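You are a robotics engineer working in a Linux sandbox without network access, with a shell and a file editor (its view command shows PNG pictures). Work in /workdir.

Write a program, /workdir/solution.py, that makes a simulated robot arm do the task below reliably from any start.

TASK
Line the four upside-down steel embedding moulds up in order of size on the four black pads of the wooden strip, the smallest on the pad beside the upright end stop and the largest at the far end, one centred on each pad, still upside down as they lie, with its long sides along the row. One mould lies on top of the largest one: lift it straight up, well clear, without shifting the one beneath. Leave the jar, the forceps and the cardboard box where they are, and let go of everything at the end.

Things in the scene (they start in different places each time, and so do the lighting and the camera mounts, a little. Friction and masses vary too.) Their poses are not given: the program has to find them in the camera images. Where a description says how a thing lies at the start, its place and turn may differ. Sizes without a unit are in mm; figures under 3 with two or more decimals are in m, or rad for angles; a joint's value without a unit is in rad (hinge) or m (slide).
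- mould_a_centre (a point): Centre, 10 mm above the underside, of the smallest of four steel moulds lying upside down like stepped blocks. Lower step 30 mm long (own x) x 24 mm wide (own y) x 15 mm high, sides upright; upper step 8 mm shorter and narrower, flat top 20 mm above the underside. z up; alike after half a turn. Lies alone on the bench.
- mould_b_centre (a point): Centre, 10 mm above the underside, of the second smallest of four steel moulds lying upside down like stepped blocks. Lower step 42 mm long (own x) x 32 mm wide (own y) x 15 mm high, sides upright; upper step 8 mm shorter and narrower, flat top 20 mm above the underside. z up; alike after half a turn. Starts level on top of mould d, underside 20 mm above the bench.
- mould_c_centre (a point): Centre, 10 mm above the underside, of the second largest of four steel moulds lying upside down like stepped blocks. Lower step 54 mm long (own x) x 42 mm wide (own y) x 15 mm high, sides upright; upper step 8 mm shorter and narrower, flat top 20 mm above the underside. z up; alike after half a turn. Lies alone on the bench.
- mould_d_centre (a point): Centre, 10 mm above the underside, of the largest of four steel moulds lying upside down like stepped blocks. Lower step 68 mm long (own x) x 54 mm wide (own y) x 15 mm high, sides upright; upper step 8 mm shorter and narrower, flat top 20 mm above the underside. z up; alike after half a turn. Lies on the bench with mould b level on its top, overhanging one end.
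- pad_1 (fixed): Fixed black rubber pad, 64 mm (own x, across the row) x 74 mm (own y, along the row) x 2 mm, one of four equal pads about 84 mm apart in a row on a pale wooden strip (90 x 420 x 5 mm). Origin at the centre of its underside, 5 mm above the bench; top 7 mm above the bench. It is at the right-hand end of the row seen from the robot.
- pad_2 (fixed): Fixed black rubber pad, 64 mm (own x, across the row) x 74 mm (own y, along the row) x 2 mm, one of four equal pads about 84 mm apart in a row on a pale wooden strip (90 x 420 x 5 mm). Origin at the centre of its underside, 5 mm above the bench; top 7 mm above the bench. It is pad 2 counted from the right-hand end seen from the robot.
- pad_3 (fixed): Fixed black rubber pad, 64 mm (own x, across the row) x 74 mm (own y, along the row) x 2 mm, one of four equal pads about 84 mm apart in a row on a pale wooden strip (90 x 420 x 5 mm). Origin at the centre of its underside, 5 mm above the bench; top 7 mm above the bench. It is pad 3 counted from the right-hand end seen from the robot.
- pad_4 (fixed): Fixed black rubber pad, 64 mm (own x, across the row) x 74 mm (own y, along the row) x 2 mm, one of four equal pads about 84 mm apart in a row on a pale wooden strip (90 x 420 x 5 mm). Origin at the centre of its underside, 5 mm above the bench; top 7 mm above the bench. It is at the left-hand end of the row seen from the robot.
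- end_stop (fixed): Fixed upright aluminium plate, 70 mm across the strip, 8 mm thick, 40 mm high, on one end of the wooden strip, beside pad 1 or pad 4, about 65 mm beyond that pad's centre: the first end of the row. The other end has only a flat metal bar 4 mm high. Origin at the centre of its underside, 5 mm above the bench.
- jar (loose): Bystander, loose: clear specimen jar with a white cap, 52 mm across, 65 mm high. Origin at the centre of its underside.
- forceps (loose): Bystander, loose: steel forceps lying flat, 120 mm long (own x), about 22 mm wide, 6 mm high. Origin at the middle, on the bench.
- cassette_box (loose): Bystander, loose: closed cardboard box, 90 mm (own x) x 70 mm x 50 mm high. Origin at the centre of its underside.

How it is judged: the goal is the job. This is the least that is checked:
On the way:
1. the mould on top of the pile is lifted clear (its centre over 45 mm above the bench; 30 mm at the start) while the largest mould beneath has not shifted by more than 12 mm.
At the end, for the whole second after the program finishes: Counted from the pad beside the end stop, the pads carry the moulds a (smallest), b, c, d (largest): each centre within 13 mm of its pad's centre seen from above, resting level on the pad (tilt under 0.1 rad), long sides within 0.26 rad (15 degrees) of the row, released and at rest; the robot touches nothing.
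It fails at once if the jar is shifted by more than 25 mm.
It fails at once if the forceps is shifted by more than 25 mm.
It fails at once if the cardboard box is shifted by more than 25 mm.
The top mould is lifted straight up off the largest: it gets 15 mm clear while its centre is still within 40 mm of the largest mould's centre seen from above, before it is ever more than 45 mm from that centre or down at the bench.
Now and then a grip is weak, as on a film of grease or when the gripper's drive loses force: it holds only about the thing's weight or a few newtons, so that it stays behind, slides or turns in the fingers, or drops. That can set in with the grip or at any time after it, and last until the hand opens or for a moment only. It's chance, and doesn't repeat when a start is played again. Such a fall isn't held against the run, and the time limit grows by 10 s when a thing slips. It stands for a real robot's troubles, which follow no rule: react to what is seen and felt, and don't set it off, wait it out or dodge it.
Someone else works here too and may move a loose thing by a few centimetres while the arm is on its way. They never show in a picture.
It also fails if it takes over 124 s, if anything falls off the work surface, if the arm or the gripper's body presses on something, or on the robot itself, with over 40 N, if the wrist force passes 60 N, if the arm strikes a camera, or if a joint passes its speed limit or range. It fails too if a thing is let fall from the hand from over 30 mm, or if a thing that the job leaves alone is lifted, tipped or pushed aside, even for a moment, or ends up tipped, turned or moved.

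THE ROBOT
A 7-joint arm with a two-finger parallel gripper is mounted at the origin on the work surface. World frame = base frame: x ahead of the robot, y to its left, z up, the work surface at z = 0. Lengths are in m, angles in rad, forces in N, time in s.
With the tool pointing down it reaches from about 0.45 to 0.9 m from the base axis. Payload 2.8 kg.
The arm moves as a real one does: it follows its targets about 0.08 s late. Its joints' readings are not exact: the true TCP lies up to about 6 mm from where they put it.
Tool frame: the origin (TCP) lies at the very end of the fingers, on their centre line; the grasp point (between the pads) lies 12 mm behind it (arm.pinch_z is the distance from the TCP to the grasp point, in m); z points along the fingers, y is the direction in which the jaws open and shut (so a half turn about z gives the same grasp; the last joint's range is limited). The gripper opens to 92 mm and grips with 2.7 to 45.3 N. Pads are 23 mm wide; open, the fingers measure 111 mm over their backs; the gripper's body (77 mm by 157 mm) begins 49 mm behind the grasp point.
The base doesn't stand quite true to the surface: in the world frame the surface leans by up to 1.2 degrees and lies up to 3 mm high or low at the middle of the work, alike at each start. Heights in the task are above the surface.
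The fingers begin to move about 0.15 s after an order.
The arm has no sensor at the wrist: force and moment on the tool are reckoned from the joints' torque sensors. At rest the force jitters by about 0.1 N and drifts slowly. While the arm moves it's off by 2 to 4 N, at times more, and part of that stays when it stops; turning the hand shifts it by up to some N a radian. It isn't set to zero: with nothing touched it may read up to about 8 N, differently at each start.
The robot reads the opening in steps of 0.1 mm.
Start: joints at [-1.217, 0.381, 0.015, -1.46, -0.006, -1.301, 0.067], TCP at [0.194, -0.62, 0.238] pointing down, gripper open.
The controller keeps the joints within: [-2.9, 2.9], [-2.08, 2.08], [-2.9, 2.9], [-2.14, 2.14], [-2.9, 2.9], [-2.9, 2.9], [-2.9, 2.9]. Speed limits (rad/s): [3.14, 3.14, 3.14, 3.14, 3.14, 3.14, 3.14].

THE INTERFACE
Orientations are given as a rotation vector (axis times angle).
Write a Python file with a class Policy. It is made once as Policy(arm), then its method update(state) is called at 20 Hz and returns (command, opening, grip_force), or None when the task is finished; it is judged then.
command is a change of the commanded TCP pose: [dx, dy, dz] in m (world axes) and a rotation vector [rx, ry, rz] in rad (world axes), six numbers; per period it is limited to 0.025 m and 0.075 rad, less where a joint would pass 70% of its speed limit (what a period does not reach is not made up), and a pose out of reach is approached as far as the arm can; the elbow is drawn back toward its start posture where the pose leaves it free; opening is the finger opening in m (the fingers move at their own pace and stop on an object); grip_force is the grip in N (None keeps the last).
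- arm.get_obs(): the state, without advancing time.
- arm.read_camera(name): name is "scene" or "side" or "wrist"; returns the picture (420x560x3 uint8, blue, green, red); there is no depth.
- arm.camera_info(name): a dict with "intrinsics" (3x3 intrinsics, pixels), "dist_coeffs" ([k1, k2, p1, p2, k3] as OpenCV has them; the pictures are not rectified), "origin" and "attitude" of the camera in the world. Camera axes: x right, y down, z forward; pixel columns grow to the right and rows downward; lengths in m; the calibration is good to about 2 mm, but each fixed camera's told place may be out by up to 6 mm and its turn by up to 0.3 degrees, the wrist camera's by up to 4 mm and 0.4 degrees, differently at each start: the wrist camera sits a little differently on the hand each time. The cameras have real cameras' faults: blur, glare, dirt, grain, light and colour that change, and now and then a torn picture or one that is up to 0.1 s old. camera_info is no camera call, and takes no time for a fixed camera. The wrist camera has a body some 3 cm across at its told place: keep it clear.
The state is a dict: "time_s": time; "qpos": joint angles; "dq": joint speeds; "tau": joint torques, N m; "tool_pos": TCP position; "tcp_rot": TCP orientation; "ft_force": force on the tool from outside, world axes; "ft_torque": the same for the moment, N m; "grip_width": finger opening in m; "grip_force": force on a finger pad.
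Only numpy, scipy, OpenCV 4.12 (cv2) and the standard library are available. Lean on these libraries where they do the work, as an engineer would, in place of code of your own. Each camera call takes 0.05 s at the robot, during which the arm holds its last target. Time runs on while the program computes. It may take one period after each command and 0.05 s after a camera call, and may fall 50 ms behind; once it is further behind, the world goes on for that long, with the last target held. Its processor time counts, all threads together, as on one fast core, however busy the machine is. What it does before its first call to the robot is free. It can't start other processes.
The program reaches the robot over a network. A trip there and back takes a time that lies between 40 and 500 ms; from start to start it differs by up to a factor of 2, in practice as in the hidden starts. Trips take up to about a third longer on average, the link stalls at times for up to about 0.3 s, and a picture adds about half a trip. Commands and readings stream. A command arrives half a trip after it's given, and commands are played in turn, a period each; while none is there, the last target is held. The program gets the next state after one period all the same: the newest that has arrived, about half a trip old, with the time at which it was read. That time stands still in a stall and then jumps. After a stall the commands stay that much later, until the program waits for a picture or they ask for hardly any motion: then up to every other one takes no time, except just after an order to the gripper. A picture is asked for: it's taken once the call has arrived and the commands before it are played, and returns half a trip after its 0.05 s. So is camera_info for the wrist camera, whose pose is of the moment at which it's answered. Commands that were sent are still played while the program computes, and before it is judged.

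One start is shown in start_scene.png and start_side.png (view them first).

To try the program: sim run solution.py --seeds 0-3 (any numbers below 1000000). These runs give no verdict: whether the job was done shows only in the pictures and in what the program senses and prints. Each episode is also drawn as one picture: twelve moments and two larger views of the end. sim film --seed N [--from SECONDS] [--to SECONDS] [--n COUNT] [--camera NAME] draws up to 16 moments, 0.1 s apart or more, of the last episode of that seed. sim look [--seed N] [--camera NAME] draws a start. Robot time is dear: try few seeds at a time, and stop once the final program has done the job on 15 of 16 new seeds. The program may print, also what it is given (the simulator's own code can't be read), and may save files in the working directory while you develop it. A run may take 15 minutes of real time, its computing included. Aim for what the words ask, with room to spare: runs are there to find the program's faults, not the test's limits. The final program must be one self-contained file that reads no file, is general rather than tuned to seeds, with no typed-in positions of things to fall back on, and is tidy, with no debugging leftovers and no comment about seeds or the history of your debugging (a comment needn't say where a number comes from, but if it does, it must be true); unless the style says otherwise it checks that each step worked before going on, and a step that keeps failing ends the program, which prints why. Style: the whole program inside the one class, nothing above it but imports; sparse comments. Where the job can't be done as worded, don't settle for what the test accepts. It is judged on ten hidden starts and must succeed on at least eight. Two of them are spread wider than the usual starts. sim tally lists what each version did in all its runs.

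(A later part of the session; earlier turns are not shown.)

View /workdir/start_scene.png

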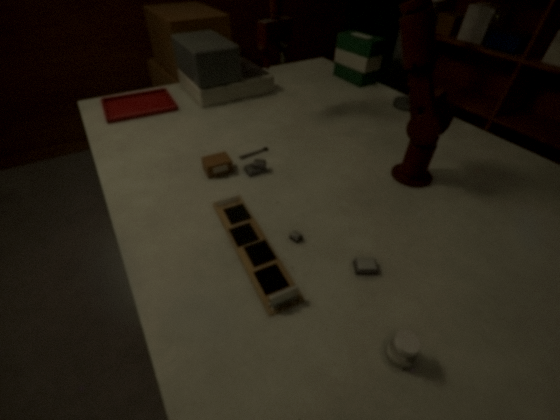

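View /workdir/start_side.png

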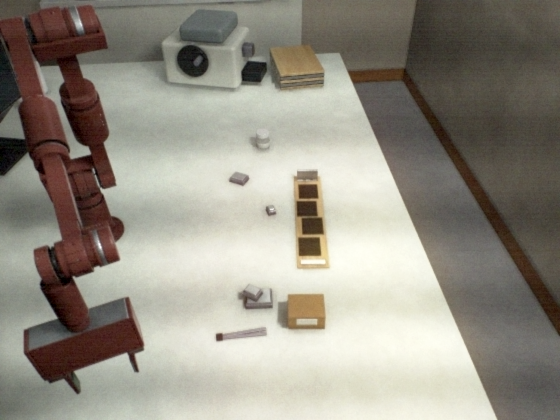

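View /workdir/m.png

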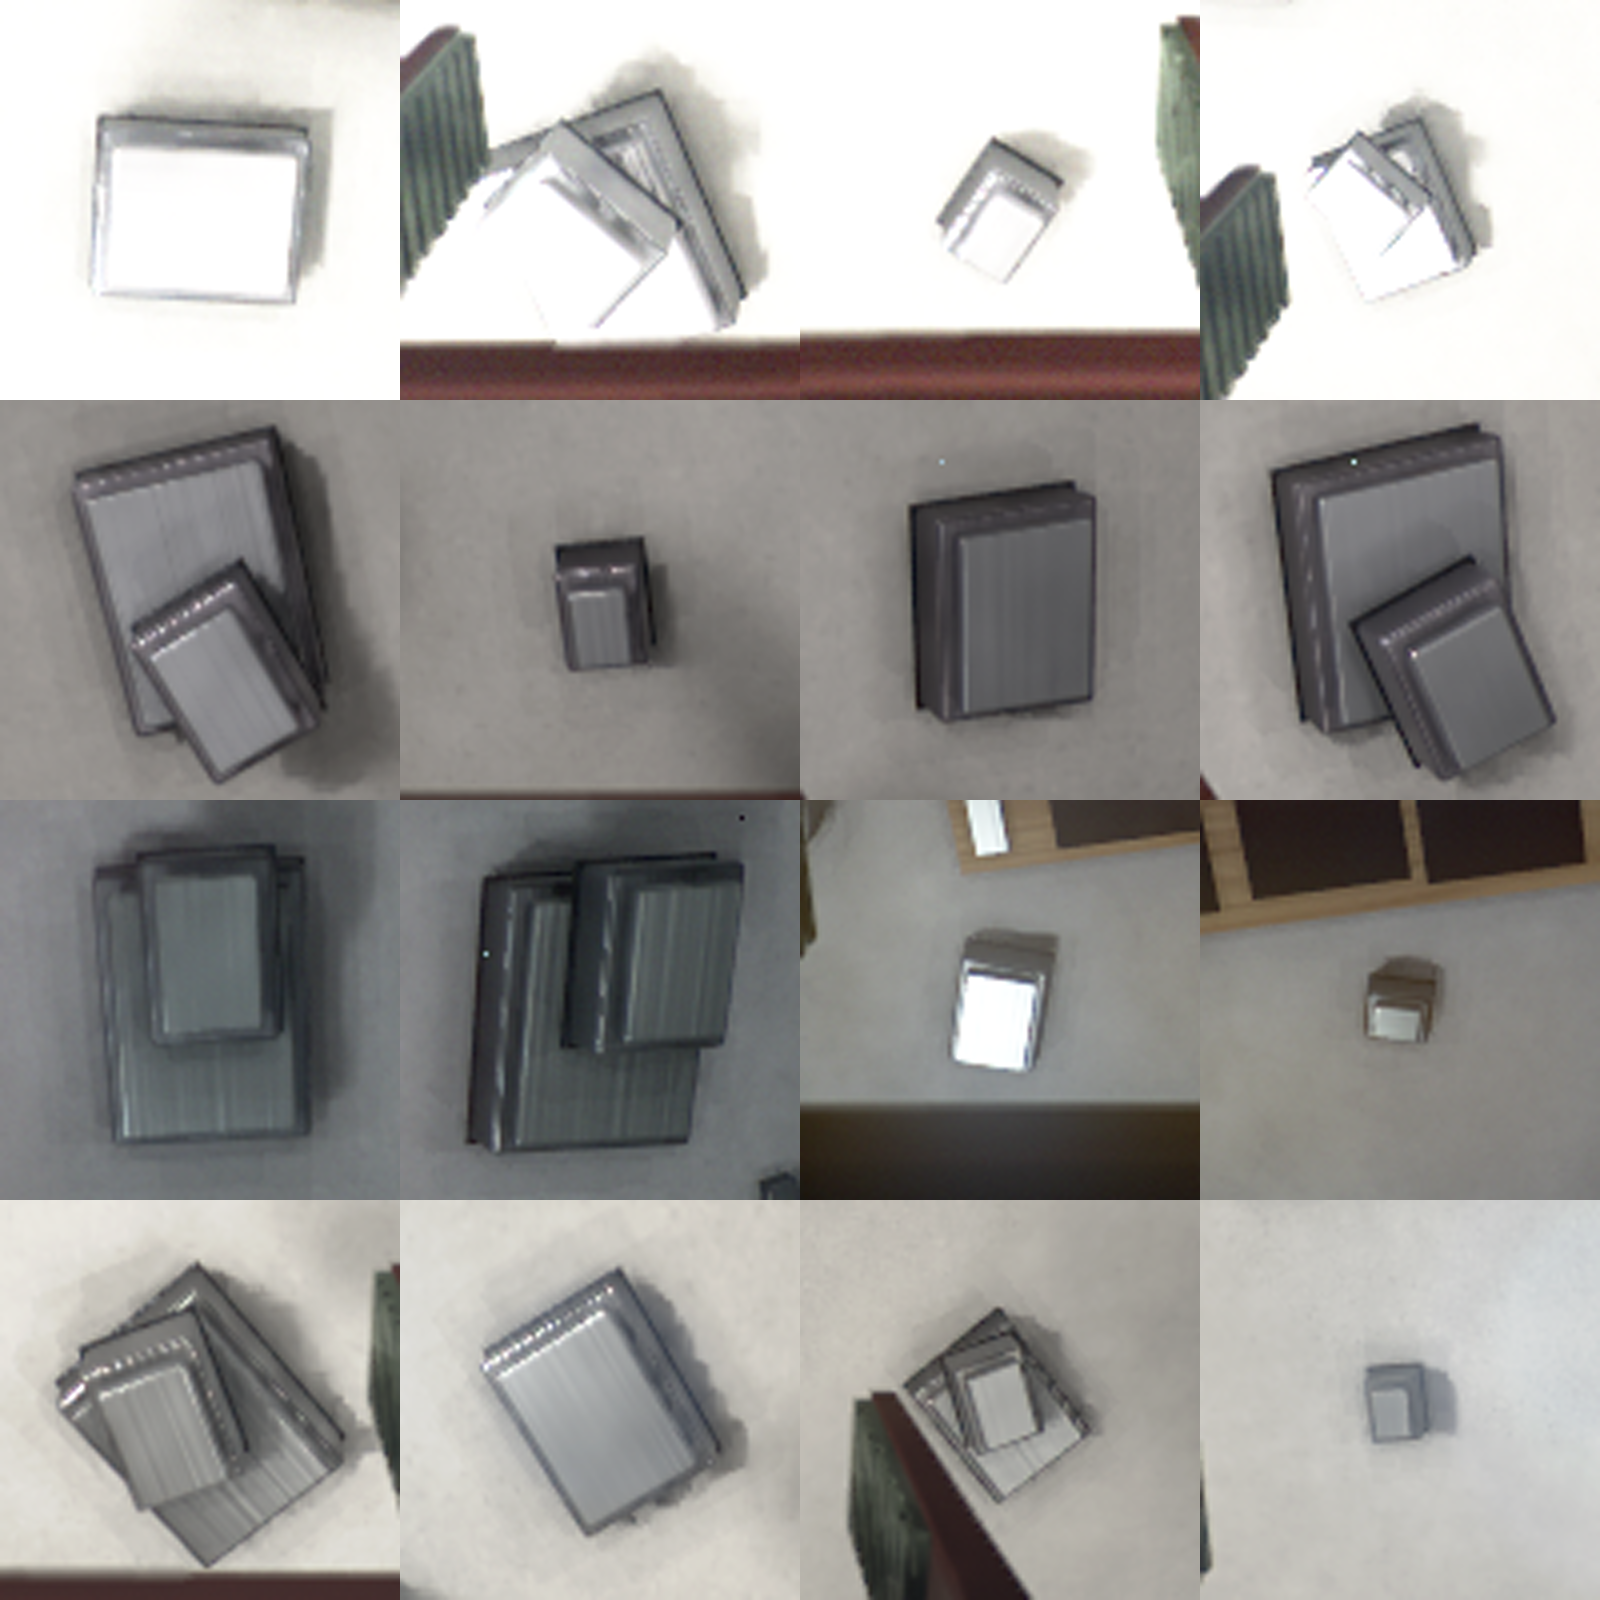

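```bash
cd /workdir; cat > dev/chk.py <<'E'
import cv2,numpy as np,pickle,glob
from scipy.spatial.transform import Rotation as R
np.set_printoptions(precision=4,suppress=True,linewidth=150)
T=[]
for k,f in enumerate(sorted(glob.glob('data/c*'))):
    S,L=pickle.load(open(f,'rb'))
    print(k,S[2]['info']['intrinsics'].ravel(),S[2]['info']['dist_coeffs'])
    for s in S[2:]:
        i,st=s['info'],s['st'];Rt=R.from_rotvec(st['tcp_rot'])
        print(Rt.inv().apply(np.array(i['origin'])-st['tool_pos'])*1e3,(Rt.inv()*R.from_rotvec(i['attitude'])).as_euler('xyz',degrees=True),Rt.as_euler('xyz',degrees=True),st['grip_width'])
    im=S[8 if k!=2 else 2]['im']
    T.append(cv2.resize(im[220:330,10:450],None,fx=3.5,fy=3.5,interpolation=cv2.INTER_CUBIC))
cv2.imwrite('m.png',np.vstack(T))
for st,p in L[0:110:3]: print(round(st['time_s'],2),p,(st['tool_pos']-p)*1e3,st['ft_force'],st['qpos'].round(2))
E
python3 dev/chk.py
```

View /workdir/m.png

View /workdir/pics/film_5_3.png

```text
0 [234.325   0.    269.49    0.    251.055 201.135   0.      0.      1.   ] [0. 0. 0. 0. 0.]
[  71.318    17.2487 -142.9532] [-15.7223   0.0445  90.0454] [179.7729  -0.0531  -0.1517] 0.09150900000000001
[  71.3163   17.2515 -142.9522] [-15.7224   0.0445  90.0455] [179.7665  -0.0319  -0.0299] 0.09150900000000001
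[  71.3239   17.2739 -142.9591] [-15.721    0.0456  90.0482] [179.7987  -0.1884   0.0011] 0.09150900000000001
[  71.3152   17.2508 -142.95  ] [-15.7227   0.0439  90.0459] [179.8188  -0.2202   0.0394] 0.09150900000000001
[  71.3174   17.2534 -142.9518] [-15.7224   0.0442  90.0459] [179.8224  -0.1747   0.1354] 0.09150900000000001
[  71.3174   17.2521 -142.9529] [-15.7225   0.0442  90.046 ] [179.8536  -0.1897   0.1234] 0.09150900000000001
[  71.3167   17.2514 -142.9547] [-15.7224   0.0443  90.0456] [179.8598  -0.0927   0.2503] 0.09150900000000001
1 [234.325   0.    269.49    0.    251.055 201.135   0.      0.      1.   ] [0. 0. 0. 0. 0.]
[  71.3018   17.3176 -142.9623] [-15.718    0.0479  90.0516] [179.7601  -0.064   -0.1693] 0.09150900000000001
[  71.2876   17.2554 -142.9474] [-15.7231   0.0451  90.0478] [179.7646  -0.0333  -0.0292] 0.09150900000000001
[  71.324    17.2687 -142.9609] [-15.7207   0.0455  90.0477] [179.7939  -0.1906  -0.0063] 0.09150900000000001
[  71.3244   17.2536 -142.9689] [-15.7207   0.0443  90.046 ] [179.7695  -0.1219   0.0379] 0.09150900000000001
[  71.3177   17.2496 -142.9549] [-15.722    0.0442  90.0454] [179.8307  -0.2034   0.1446] 0.09150900000000001
[  71.3035   17.2454 -142.9596] [-15.7221   0.0437  90.0458] [179.8557  -0.1825   0.1251] 0.09150900000000001
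[  71.348    17.1823 -142.9442] [-15.7193   0.0401  90.0413] [179.8614  -0.1128   0.2645] 0.09150900000000001
2 [234.325   0.    269.49    0.    251.055 201.135   0.      0.      1.   ] [0. 0. 0. 0. 0.]
[  71.3175   17.2522 -142.9556] [-15.7222   0.0442  90.0458] [179.7676  -0.0586  -0.1566] 0.09150900000000001
[  71.276    17.2674 -142.9468] [-15.7277   0.0468  90.0477] [179.7725  -0.0481  -0.02  ] 0.09150900000000001
[  71.319    17.2582 -142.9574] [-15.7214   0.0445  90.047 ] [179.7965  -0.188   -0.002 ] 0.09150900000000001
[  71.3279   17.251  -142.9679] [-15.7182   0.0427  90.0461] [179.8187  -0.2177   0.039 ] 0.09150900000000001
[  71.3192   17.2535 -142.9562] [-15.7221   0.0444  90.0457] [179.8228  -0.1748   0.1341] 0.09150900000000001
[  71.3148   17.2324 -142.9624] [-15.7212   0.0443  90.044 ] [179.8544  -0.18     0.1124] 0.09150900000000001
[  71.344    17.1912 -142.9445] [-15.7216   0.041   90.0415] [179.8549  -0.1118   0.2551] 0.09150900000000001
3 [234.325   0.    269.49    0.    251.055 201.135   0.      0.      1.   ] [0. 0. 0. 0. 0.]
[  71.3044   17.3133 -142.9674] [-15.7174   0.048   90.0514] [179.7607  -0.063   -0.1701] 0.09150900000000001
[  71.3165   17.2546 -142.9509] [-15.723    0.0444  90.0463] [179.7654  -0.034   -0.0297] 0.09150900000000001
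[  71.3148   17.2483 -142.9493] [-15.7233   0.0445  90.0455] [179.7912  -0.1942  -0.0112] 0.09150900000000001
[  71.3279   17.2484 -142.9682] [-15.718    0.0429  90.046 ] [179.8224  -0.2262   0.0381] 0.09150900000000001
[  71.3251   17.2013 -142.9448] [-15.7215   0.0427  90.0416] [179.8267  -0.1777   0.1446] 0.09150900000000001
[  71.3059   17.2325 -142.9653] [-15.7217   0.0436  90.0446] [179.8552  -0.1878   0.1234] 0.09150900000000001
[  71.3463   17.1804 -142.9449] [-15.7196   0.04    90.0418] [179.8615  -0.1131   0.2644] 0.09150900000000001
0.0 [ 0.1944 -0.6192  0.237 ] [0. 0. 0.] [-0.1341 -0.0622 -2.4018] [-1.22  0.38  0.02 -1.46 -0.   -1.3   0.07]
0.36 [ 0.1976 -0.6158  0.2373] [-3.1929 -3.2595  0.0516] [-0.0123 -0.8335 -2.7835] [-1.22  0.38  0.02 -1.46 -0.   -1.3   0.07]
0.5 [ 0.2067 -0.6064  0.2381] [-9.6396 -9.154   0.6442] [-1.1682 -1.7633 -2.0401] [-1.21  0.37  0.02 -1.47 -0.01 -1.3   0.06]
0.66 [ 0.2211 -0.5915  0.2393] [-12.3067 -12.5851   0.5173] [-1.9456 -1.5778 -2.3124] [-1.19  0.36  0.03 -1.49 -0.01 -1.3   0.05]
0.8 [ 0.2399 -0.572   0.2409] [-15.7562 -16.7515   0.2519] [-0.3778 -0.3611 -3.095 ] [-1.17  0.34  0.04 -1.51 -0.01 -1.29  0.04]
0.96 [ 0.2626 -0.5486  0.2429] [-17.0295 -18.3904   0.1752] [-0.7469 -0.5115 -2.0566] [-1.14  0.31  0.05 -1.55 -0.02 -1.29  0.02]
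1.1 [ 0.2883 -0.5219  0.2451] [-20.4788 -22.046   -0.1059] [-0.923  -1.081  -3.3585] [-1.1   0.28  0.07 -1.58 -0.02 -1.28 -0.  ]
1.26 [ 0.3164 -0.4929  0.2475] [-20.7455 -22.33    -0.128 ] [ 0.3611 -0.7017 -2.6312] [-1.06  0.25  0.09 -1.61 -0.02 -1.28 -0.03]
1.41 [ 0.3462 -0.4621  0.25  ] [-21.9091 -23.4961  -0.1837] [ 0.0085 -0.6514 -3.2509] [-1.01  0.23  0.12 -1.63 -0.03 -1.28 -0.05]
1.56 [ 0.3769 -0.4303  0.2526] [-22.3717 -24.299   -0.1782] [-0.1727  0.241  -3.1042] [-0.96  0.21  0.14 -1.65 -0.03 -1.28 -0.07]
1.7 [ 0.4078 -0.3982  0.2553] [-24.1559 -26.1085  -0.289 ] [-1.2299  0.1602 -2.8569] [-0.91  0.19  0.17 -1.66 -0.03 -1.28 -0.09]
1.86 [ 0.4383 -0.3667  0.2579] [-21.7328 -23.3417  -0.085 ] [ 0.9777  0.8796 -2.3668] [-0.85  0.19  0.2  -1.67 -0.04 -1.29 -0.11]
2.01 [ 0.4676 -0.3364  0.2604] [-21.1747 -19.8719  -1.5581] [-0.0773  0.1818 -3.3289] [-0.79  0.19  0.22 -1.67 -0.04 -1.29 -0.13]
2.16 [ 0.495  -0.308   0.2627] [-21.1845 -17.8525  -0.1034] [ 0.3656  0.2507 -2.7768] [-0.74  0.19  0.25 -1.66 -0.05 -1.3  -0.15]
2.31 [ 0.5197 -0.2824  0.2649] [-19.5176 -15.7401   0.2698] [-0.7558  1.5009 -2.1323] [-0.69  0.2   0.27 -1.64 -0.06 -1.31 -0.17]
2.45 [ 0.5412 -0.2602  0.2667] [-18.2978 -14.5568   0.4509] [-0.0716  1.6585 -2.8089] [-0.65  0.21  0.28 -1.62 -0.06 -1.32 -0.18]
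2.61 [ 0.5586 -0.2421  0.2682] [-13.1377 -11.8927   0.7242] [-0.4095  0.074  -3.1326] [-0.61  0.23  0.29 -1.59 -0.07 -1.32 -0.2 ]
2.75 [ 0.5713 -0.229   0.2693] [ -9.7942 -10.3457   0.668 ] [ 0.0593  2.7779 -2.1618] [-0.58  0.25  0.3  -1.57 -0.08 -1.33 -0.21]
2.91 [ 0.5786 -0.2215  0.2699] [-4.7744 -5.1649  0.9083] [-0.5581  0.814  -3.5498] [-0.55  0.26  0.3  -1.55 -0.08 -1.34 -0.22]
3.06 [ 0.58 -0.22  0.27] [-0.7294 -1.1405  1.2744] [-0.8379  0.3306 -2.422 ] [-0.53  0.27  0.29 -1.54 -0.08 -1.34 -0.23]
3.21 [ 0.58 -0.22  0.27] [-0.6771 -1.7698  1.4414] [-0.2317  0.3064 -2.2614] [-0.51  0.27  0.27 -1.54 -0.08 -1.34 -0.24]
3.52 [ 0.58   -0.2188  0.27  ] [-1.841  -4.0639  1.4331] [ 0.7979 -0.201  -1.957 ] [-0.5   0.27  0.25 -1.53 -0.07 -1.34 -0.24]
3.67 [ 0.58   -0.2024  0.27  ] [ -1.1472 -17.9535   1.3304] [-0.6586 -1.6243 -2.1247] [-0.49  0.27  0.24 -1.53 -0.07 -1.34 -0.24]
3.82 [ 0.58   -0.1713  0.27  ] [  0.1579 -27.1008   0.951 ] [-0.9964  1.0418 -2.6663] [-0.45  0.26  0.24 -1.55 -0.06 -1.33 -0.21]
3.97 [ 0.58   -0.1314  0.27  ] [  0.0442 -32.4127   1.3041] [ 0.8878  0.208  -3.2038] [-0.4   0.24  0.24 -1.58 -0.06 -1.33 -0.15]
4.12 [ 0.58   -0.0886  0.27  ] [  0.0455 -34.1878   1.5438] [-1.4206  0.7618 -1.7929] [-0.34  0.22  0.24 -1.6  -0.06 -1.32 -0.09]
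4.26 [ 0.58   -0.0487  0.27  ] [  0.4115 -31.8265   1.6618] [ 0.3986 -0.3671 -2.9782] [-0.28  0.2   0.25 -1.62 -0.06 -1.32 -0.02]
4.42 [ 0.58   -0.0176  0.27  ] [  0.8097 -19.3566   1.7695] [-1.5522  1.078  -1.9601] [-0.22  0.19  0.26 -1.63 -0.05 -1.32  0.05]
4.57 [ 0.58   -0.0012  0.27  ] [ 0.5422 -8.0155  1.738 ] [ 0.262   1.8838 -2.3246] [-0.17  0.19  0.27 -1.64 -0.05 -1.32  0.1 ]
4.72 [ 0.58 -0.    0.27] [-0.0506  2.1495  1.5843] [ 0.7507  0.8441 -2.112 ] [-0.15  0.19  0.26 -1.64 -0.05 -1.32  0.12]
4.87 [ 0.58 -0.    0.27] [-1.2517 -0.4477  1.4564] [ 0.5912  0.9463 -2.3647] [-0.13  0.19  0.24 -1.64 -0.05 -1.32  0.12]
5.17 [0.58   0.0051 0.27  ] [-1.5865 -6.5878  1.5159] [ 0.3052  1.1483 -2.3388] [-0.12  0.19  0.22 -1.63 -0.05 -1.32  0.11]
5.33 [0.58   0.0286 0.27  ] [ -1.9486 -26.3357   1.5209] [-0.4792 -2.1406 -1.5616] [-0.1   0.19  0.21 -1.63 -0.05 -1.32  0.13]
5.47 [0.58  0.065 0.27 ] [ -1.2913 -32.4395   1.3287] [-0.0513  0.491  -2.4508] [-0.06  0.2   0.22 -1.63 -0.05 -1.32  0.18]
5.62 [0.58   0.1071 0.27  ] [ -0.9104 -37.6931   1.3401] [-0.6469  0.243  -1.8733] [-0.    0.2   0.23 -1.62 -0.05 -1.32  0.24]
5.78 [0.58   0.1481 0.27  ] [ -0.9333 -32.6994   1.3394] [-0.1661  0.8113 -1.822 ] [ 0.06  0.21  0.25 -1.61 -0.06 -1.33  0.32]
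5.92 [0.58  0.181 0.27 ] [ -0.5123 -21.2423   1.2863] [-0.9728  0.2649 -2.1137] [ 0.12  0.23  0.26 -1.59 -0.06 -1.33  0.39]
```

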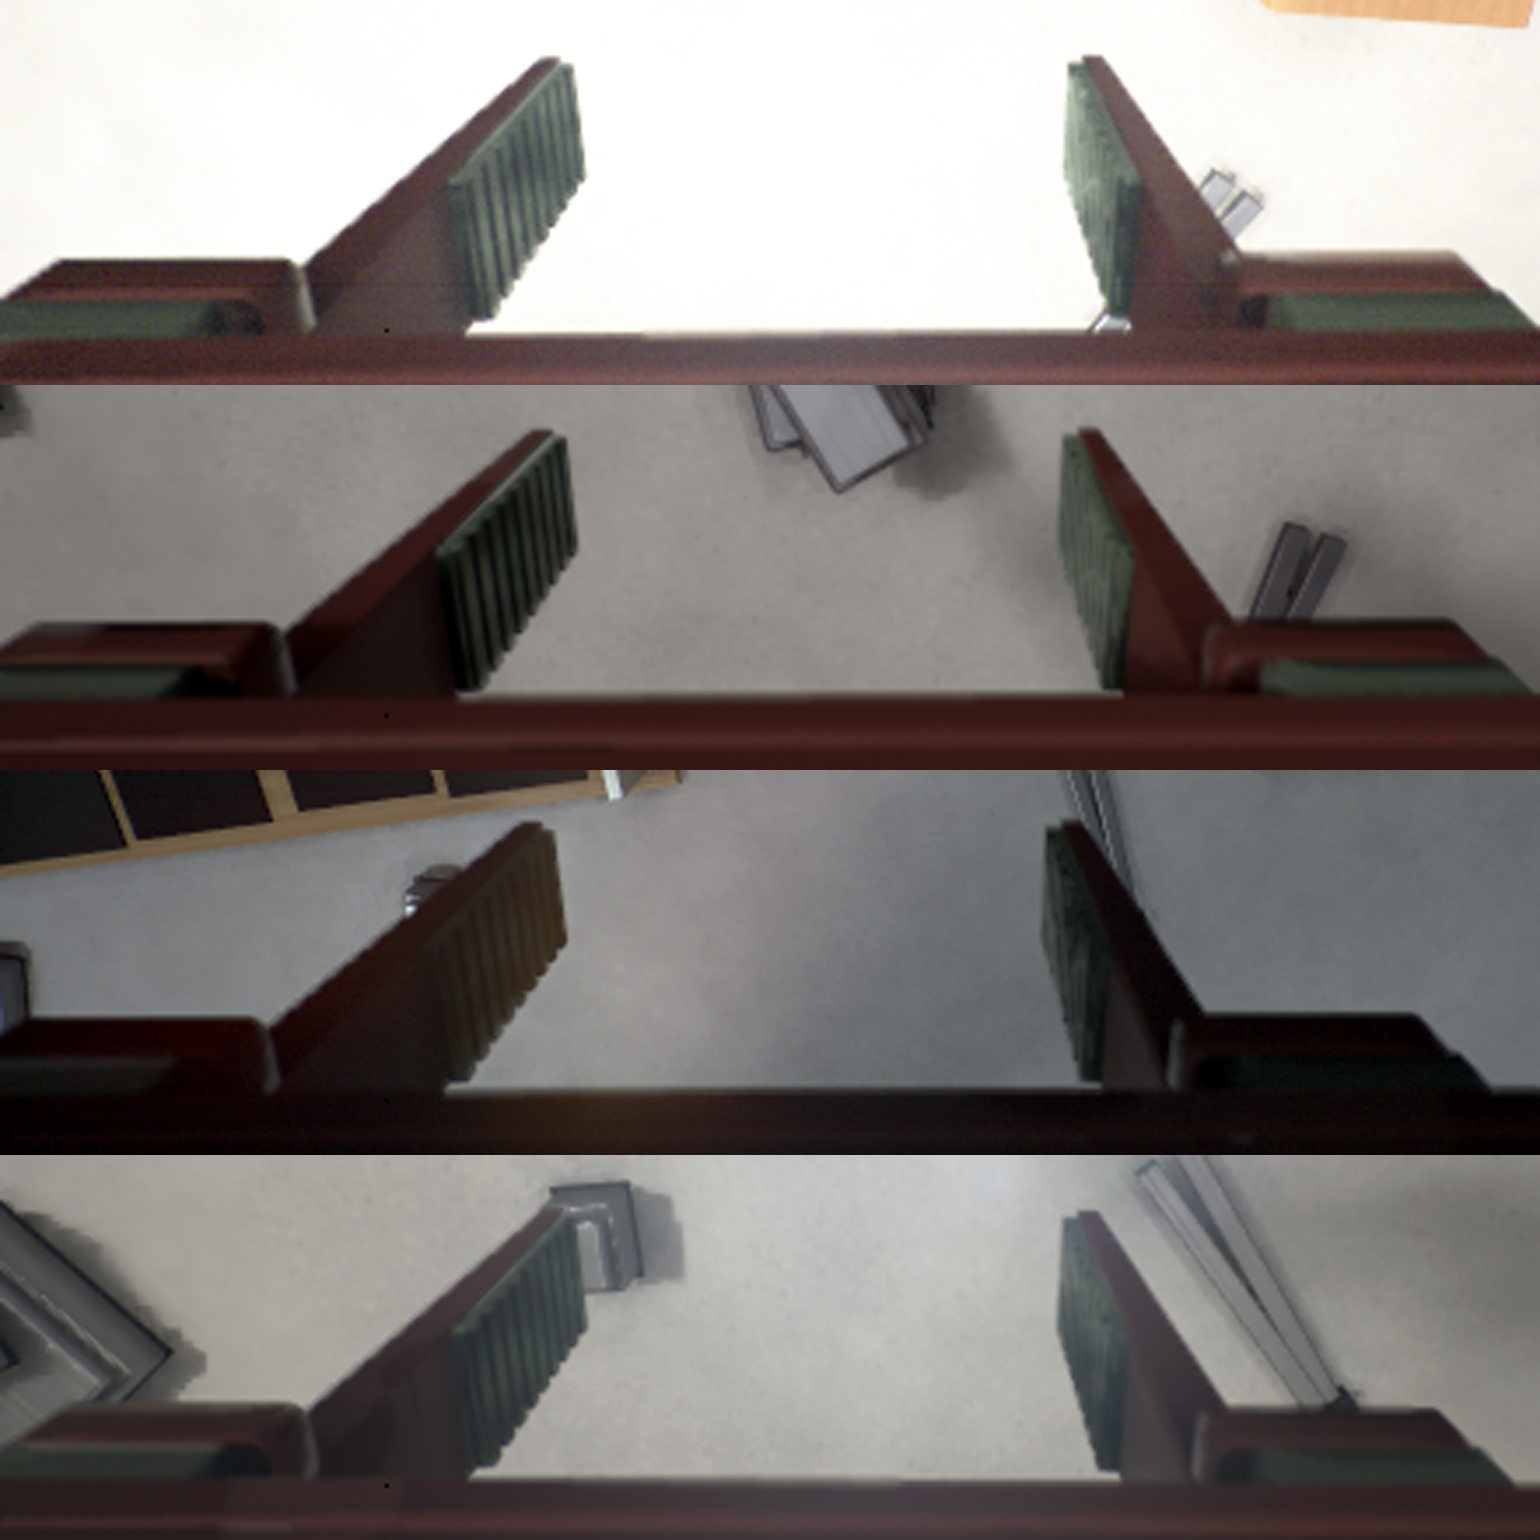

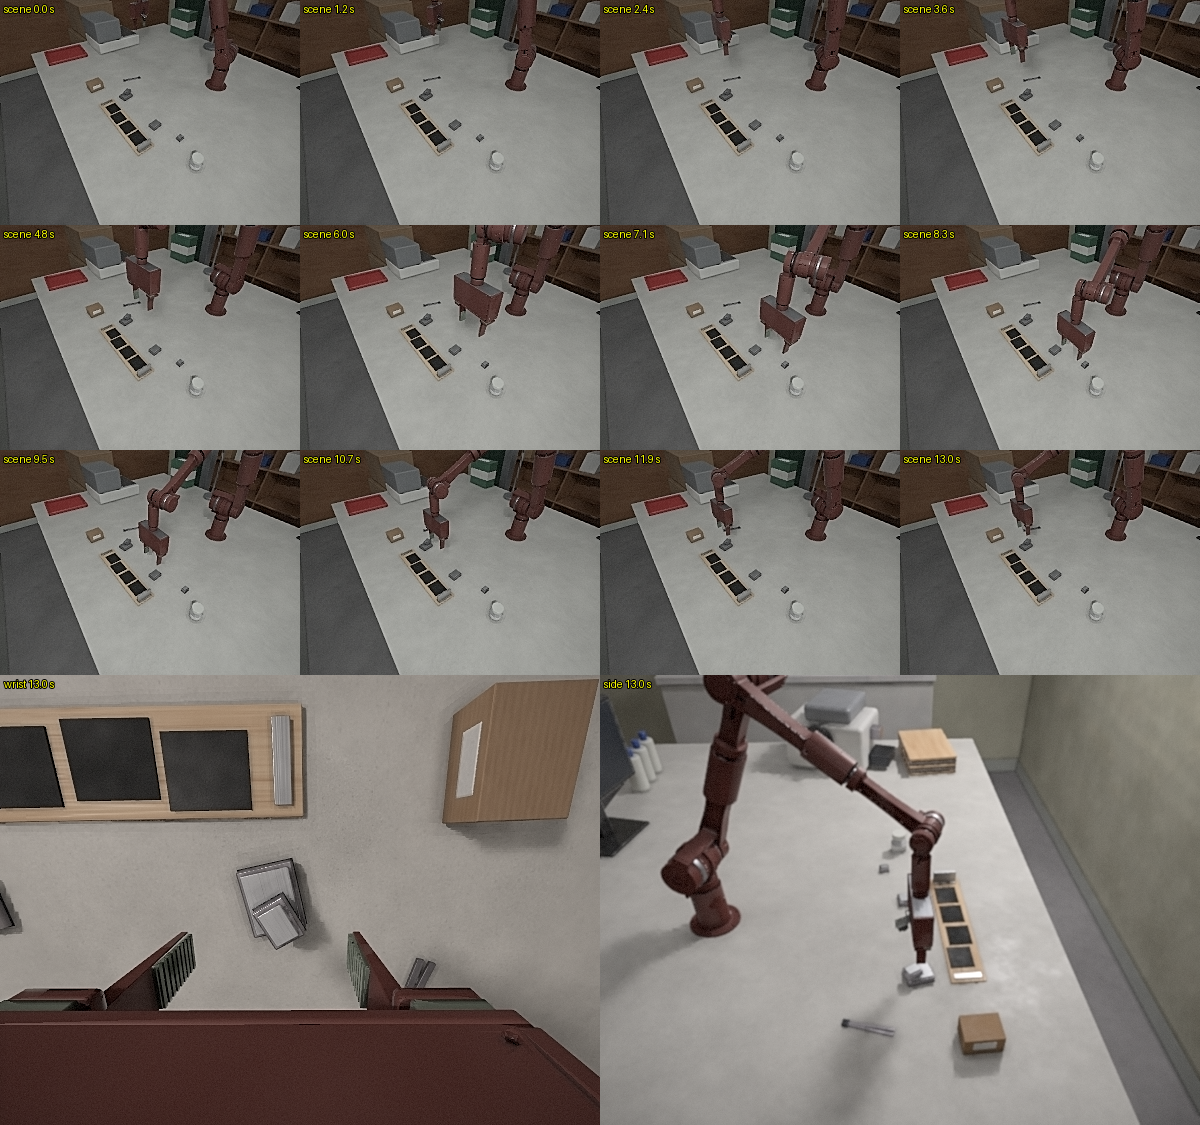

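```bash
cd /workdir; cat > dev/geo.py <<'E'
import cv2,numpy as np,pickle,glob
from scipy.spatial.transform import Rotation as R
from scipy.optimize import least_squares
from scipy.ndimage import map_coordinates
np.set_printoptions(precision=2,suppress=True,linewidth=150)
T=[]
def edge(g,p,n,r=7):
    t=np.arange(-r,r+.01,.25)
    P=p[:,None]+t[None,:,None]*n[:,None]
    v=map_coordinates(g,[P[...,1],P[...,0]],order=1)
    d=np.gradient(v,axis=1); k=d.argmax(1)
    w=np.clip(d-0.5*d.max(1)[:,None],0,None)*(abs(t[None]-t[k][:,None])<2)
    return p+n*((w*t).sum(1)/w.sum(1))[:,None]
for k,f in enumerate(sorted(glob.glob('data/c*'))):
    S,L=pickle.load(open(f,'rb'))
    s=S[2];i,st=s['info'],s['st'];Rt=R.from_rotvec(st['tcp_rot']);K=i['intrinsics']
    c=Rt.inv().apply(i['origin']-st['tool_pos']);Rc=(Rt.inv()*R.from_rotvec(i['attitude'])).as_matrix()
    def pr(P):
        q=(np.array(P)-c)@Rc@K.T; return q[:,:2]/q[:,2:]
    im=np.median([s['im'] for s in S[2:]],axis=0).astype(np.uint8)
    g=cv2.GaussianBlur(cv2.cvtColor(im,cv2.COLOR_BGR2GRAY).astype(float),(0,0),.7)
    big=cv2.resize(im[220:330,120:380],None,fx=6,fy=6,interpolation=cv2.INTER_CUBIC)
    w=st['grip_width']/2
    for sg in (-1,1):
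        q=pr([[.0115,sg*w,-.024],[.0115,sg*w,0],[-.0115,sg*w,0],[-.0115,sg*w,-.024]])
        cv2.polylines(big,[((q-[120,220]+.5)*6).astype(np.int32)],True,(0,255,255))
    T.append(big)
    rows=np.array([245,250,255,260,265.])
    l=edge(g,np.c_[np.full(5,173),rows],np.tile([1.,0],(5,1)));r=edge(g,np.c_[np.full(5,313),rows],np.tile([-1.,0],(5,1)))
    tl=edge(g,np.array([[l[0,0]-5,236]]),np.array([[0,-1.]]));tr=edge(g,np.array([[r[0,0]+6,236]]),np.array([[0,-1.]]))
    print(l[:,0],r[:,0],(r-l)[:,0],tl,tr, edge(g,np.array([[240,313.]]),np.array([[0,-1.]])))
print(pr([[.0115,-w,0],[.0115,w,0],[-.0115,-w,0],[-.0115,w,0]]))
cv2.imwrite('m.png',np.vstack([T[0],T[2]]))
E
python3 dev/geo.py
```

View /workdir/m.png

```text
[174.07 174.32 175.26 175.48 176.43] [314.96 314.23 313.95 313.7  313.39] [140.88 139.91 138.69 138.23 136.96] [[169.07 236.03]] [[320.96 235.56]] [[240.   314.83]]
[172.38 172.74 173.43 173.98 174.53] [312.54 312.32 312.05 311.91 311.85] [140.16 139.58 138.62 137.93 137.32] [[167.38 232.29]] [[318.54 231.88]] [[240.   307.81]]
[168.75 169.27 169.93 170.56 171.1 ] [308.03 308.   307.66 307.14 306.95] [139.28 138.73 137.73 136.58 135.85] [[163.75 234.61]] [[314.03 234.15]] [[240.   310.52]]
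[174.79 175.35 175.88 176.46 176.94] [312.89 312.34 312.2  312.01 311.84] [138.1  136.99 136.32 135.55 134.89] [[169.79 234.91]] [[318.89 235.43]] [[240.   311.91]]
[[173.29 232.  ]
 [312.71 231.83]
 [177.07 265.54]
 [311.06 265.36]]
```

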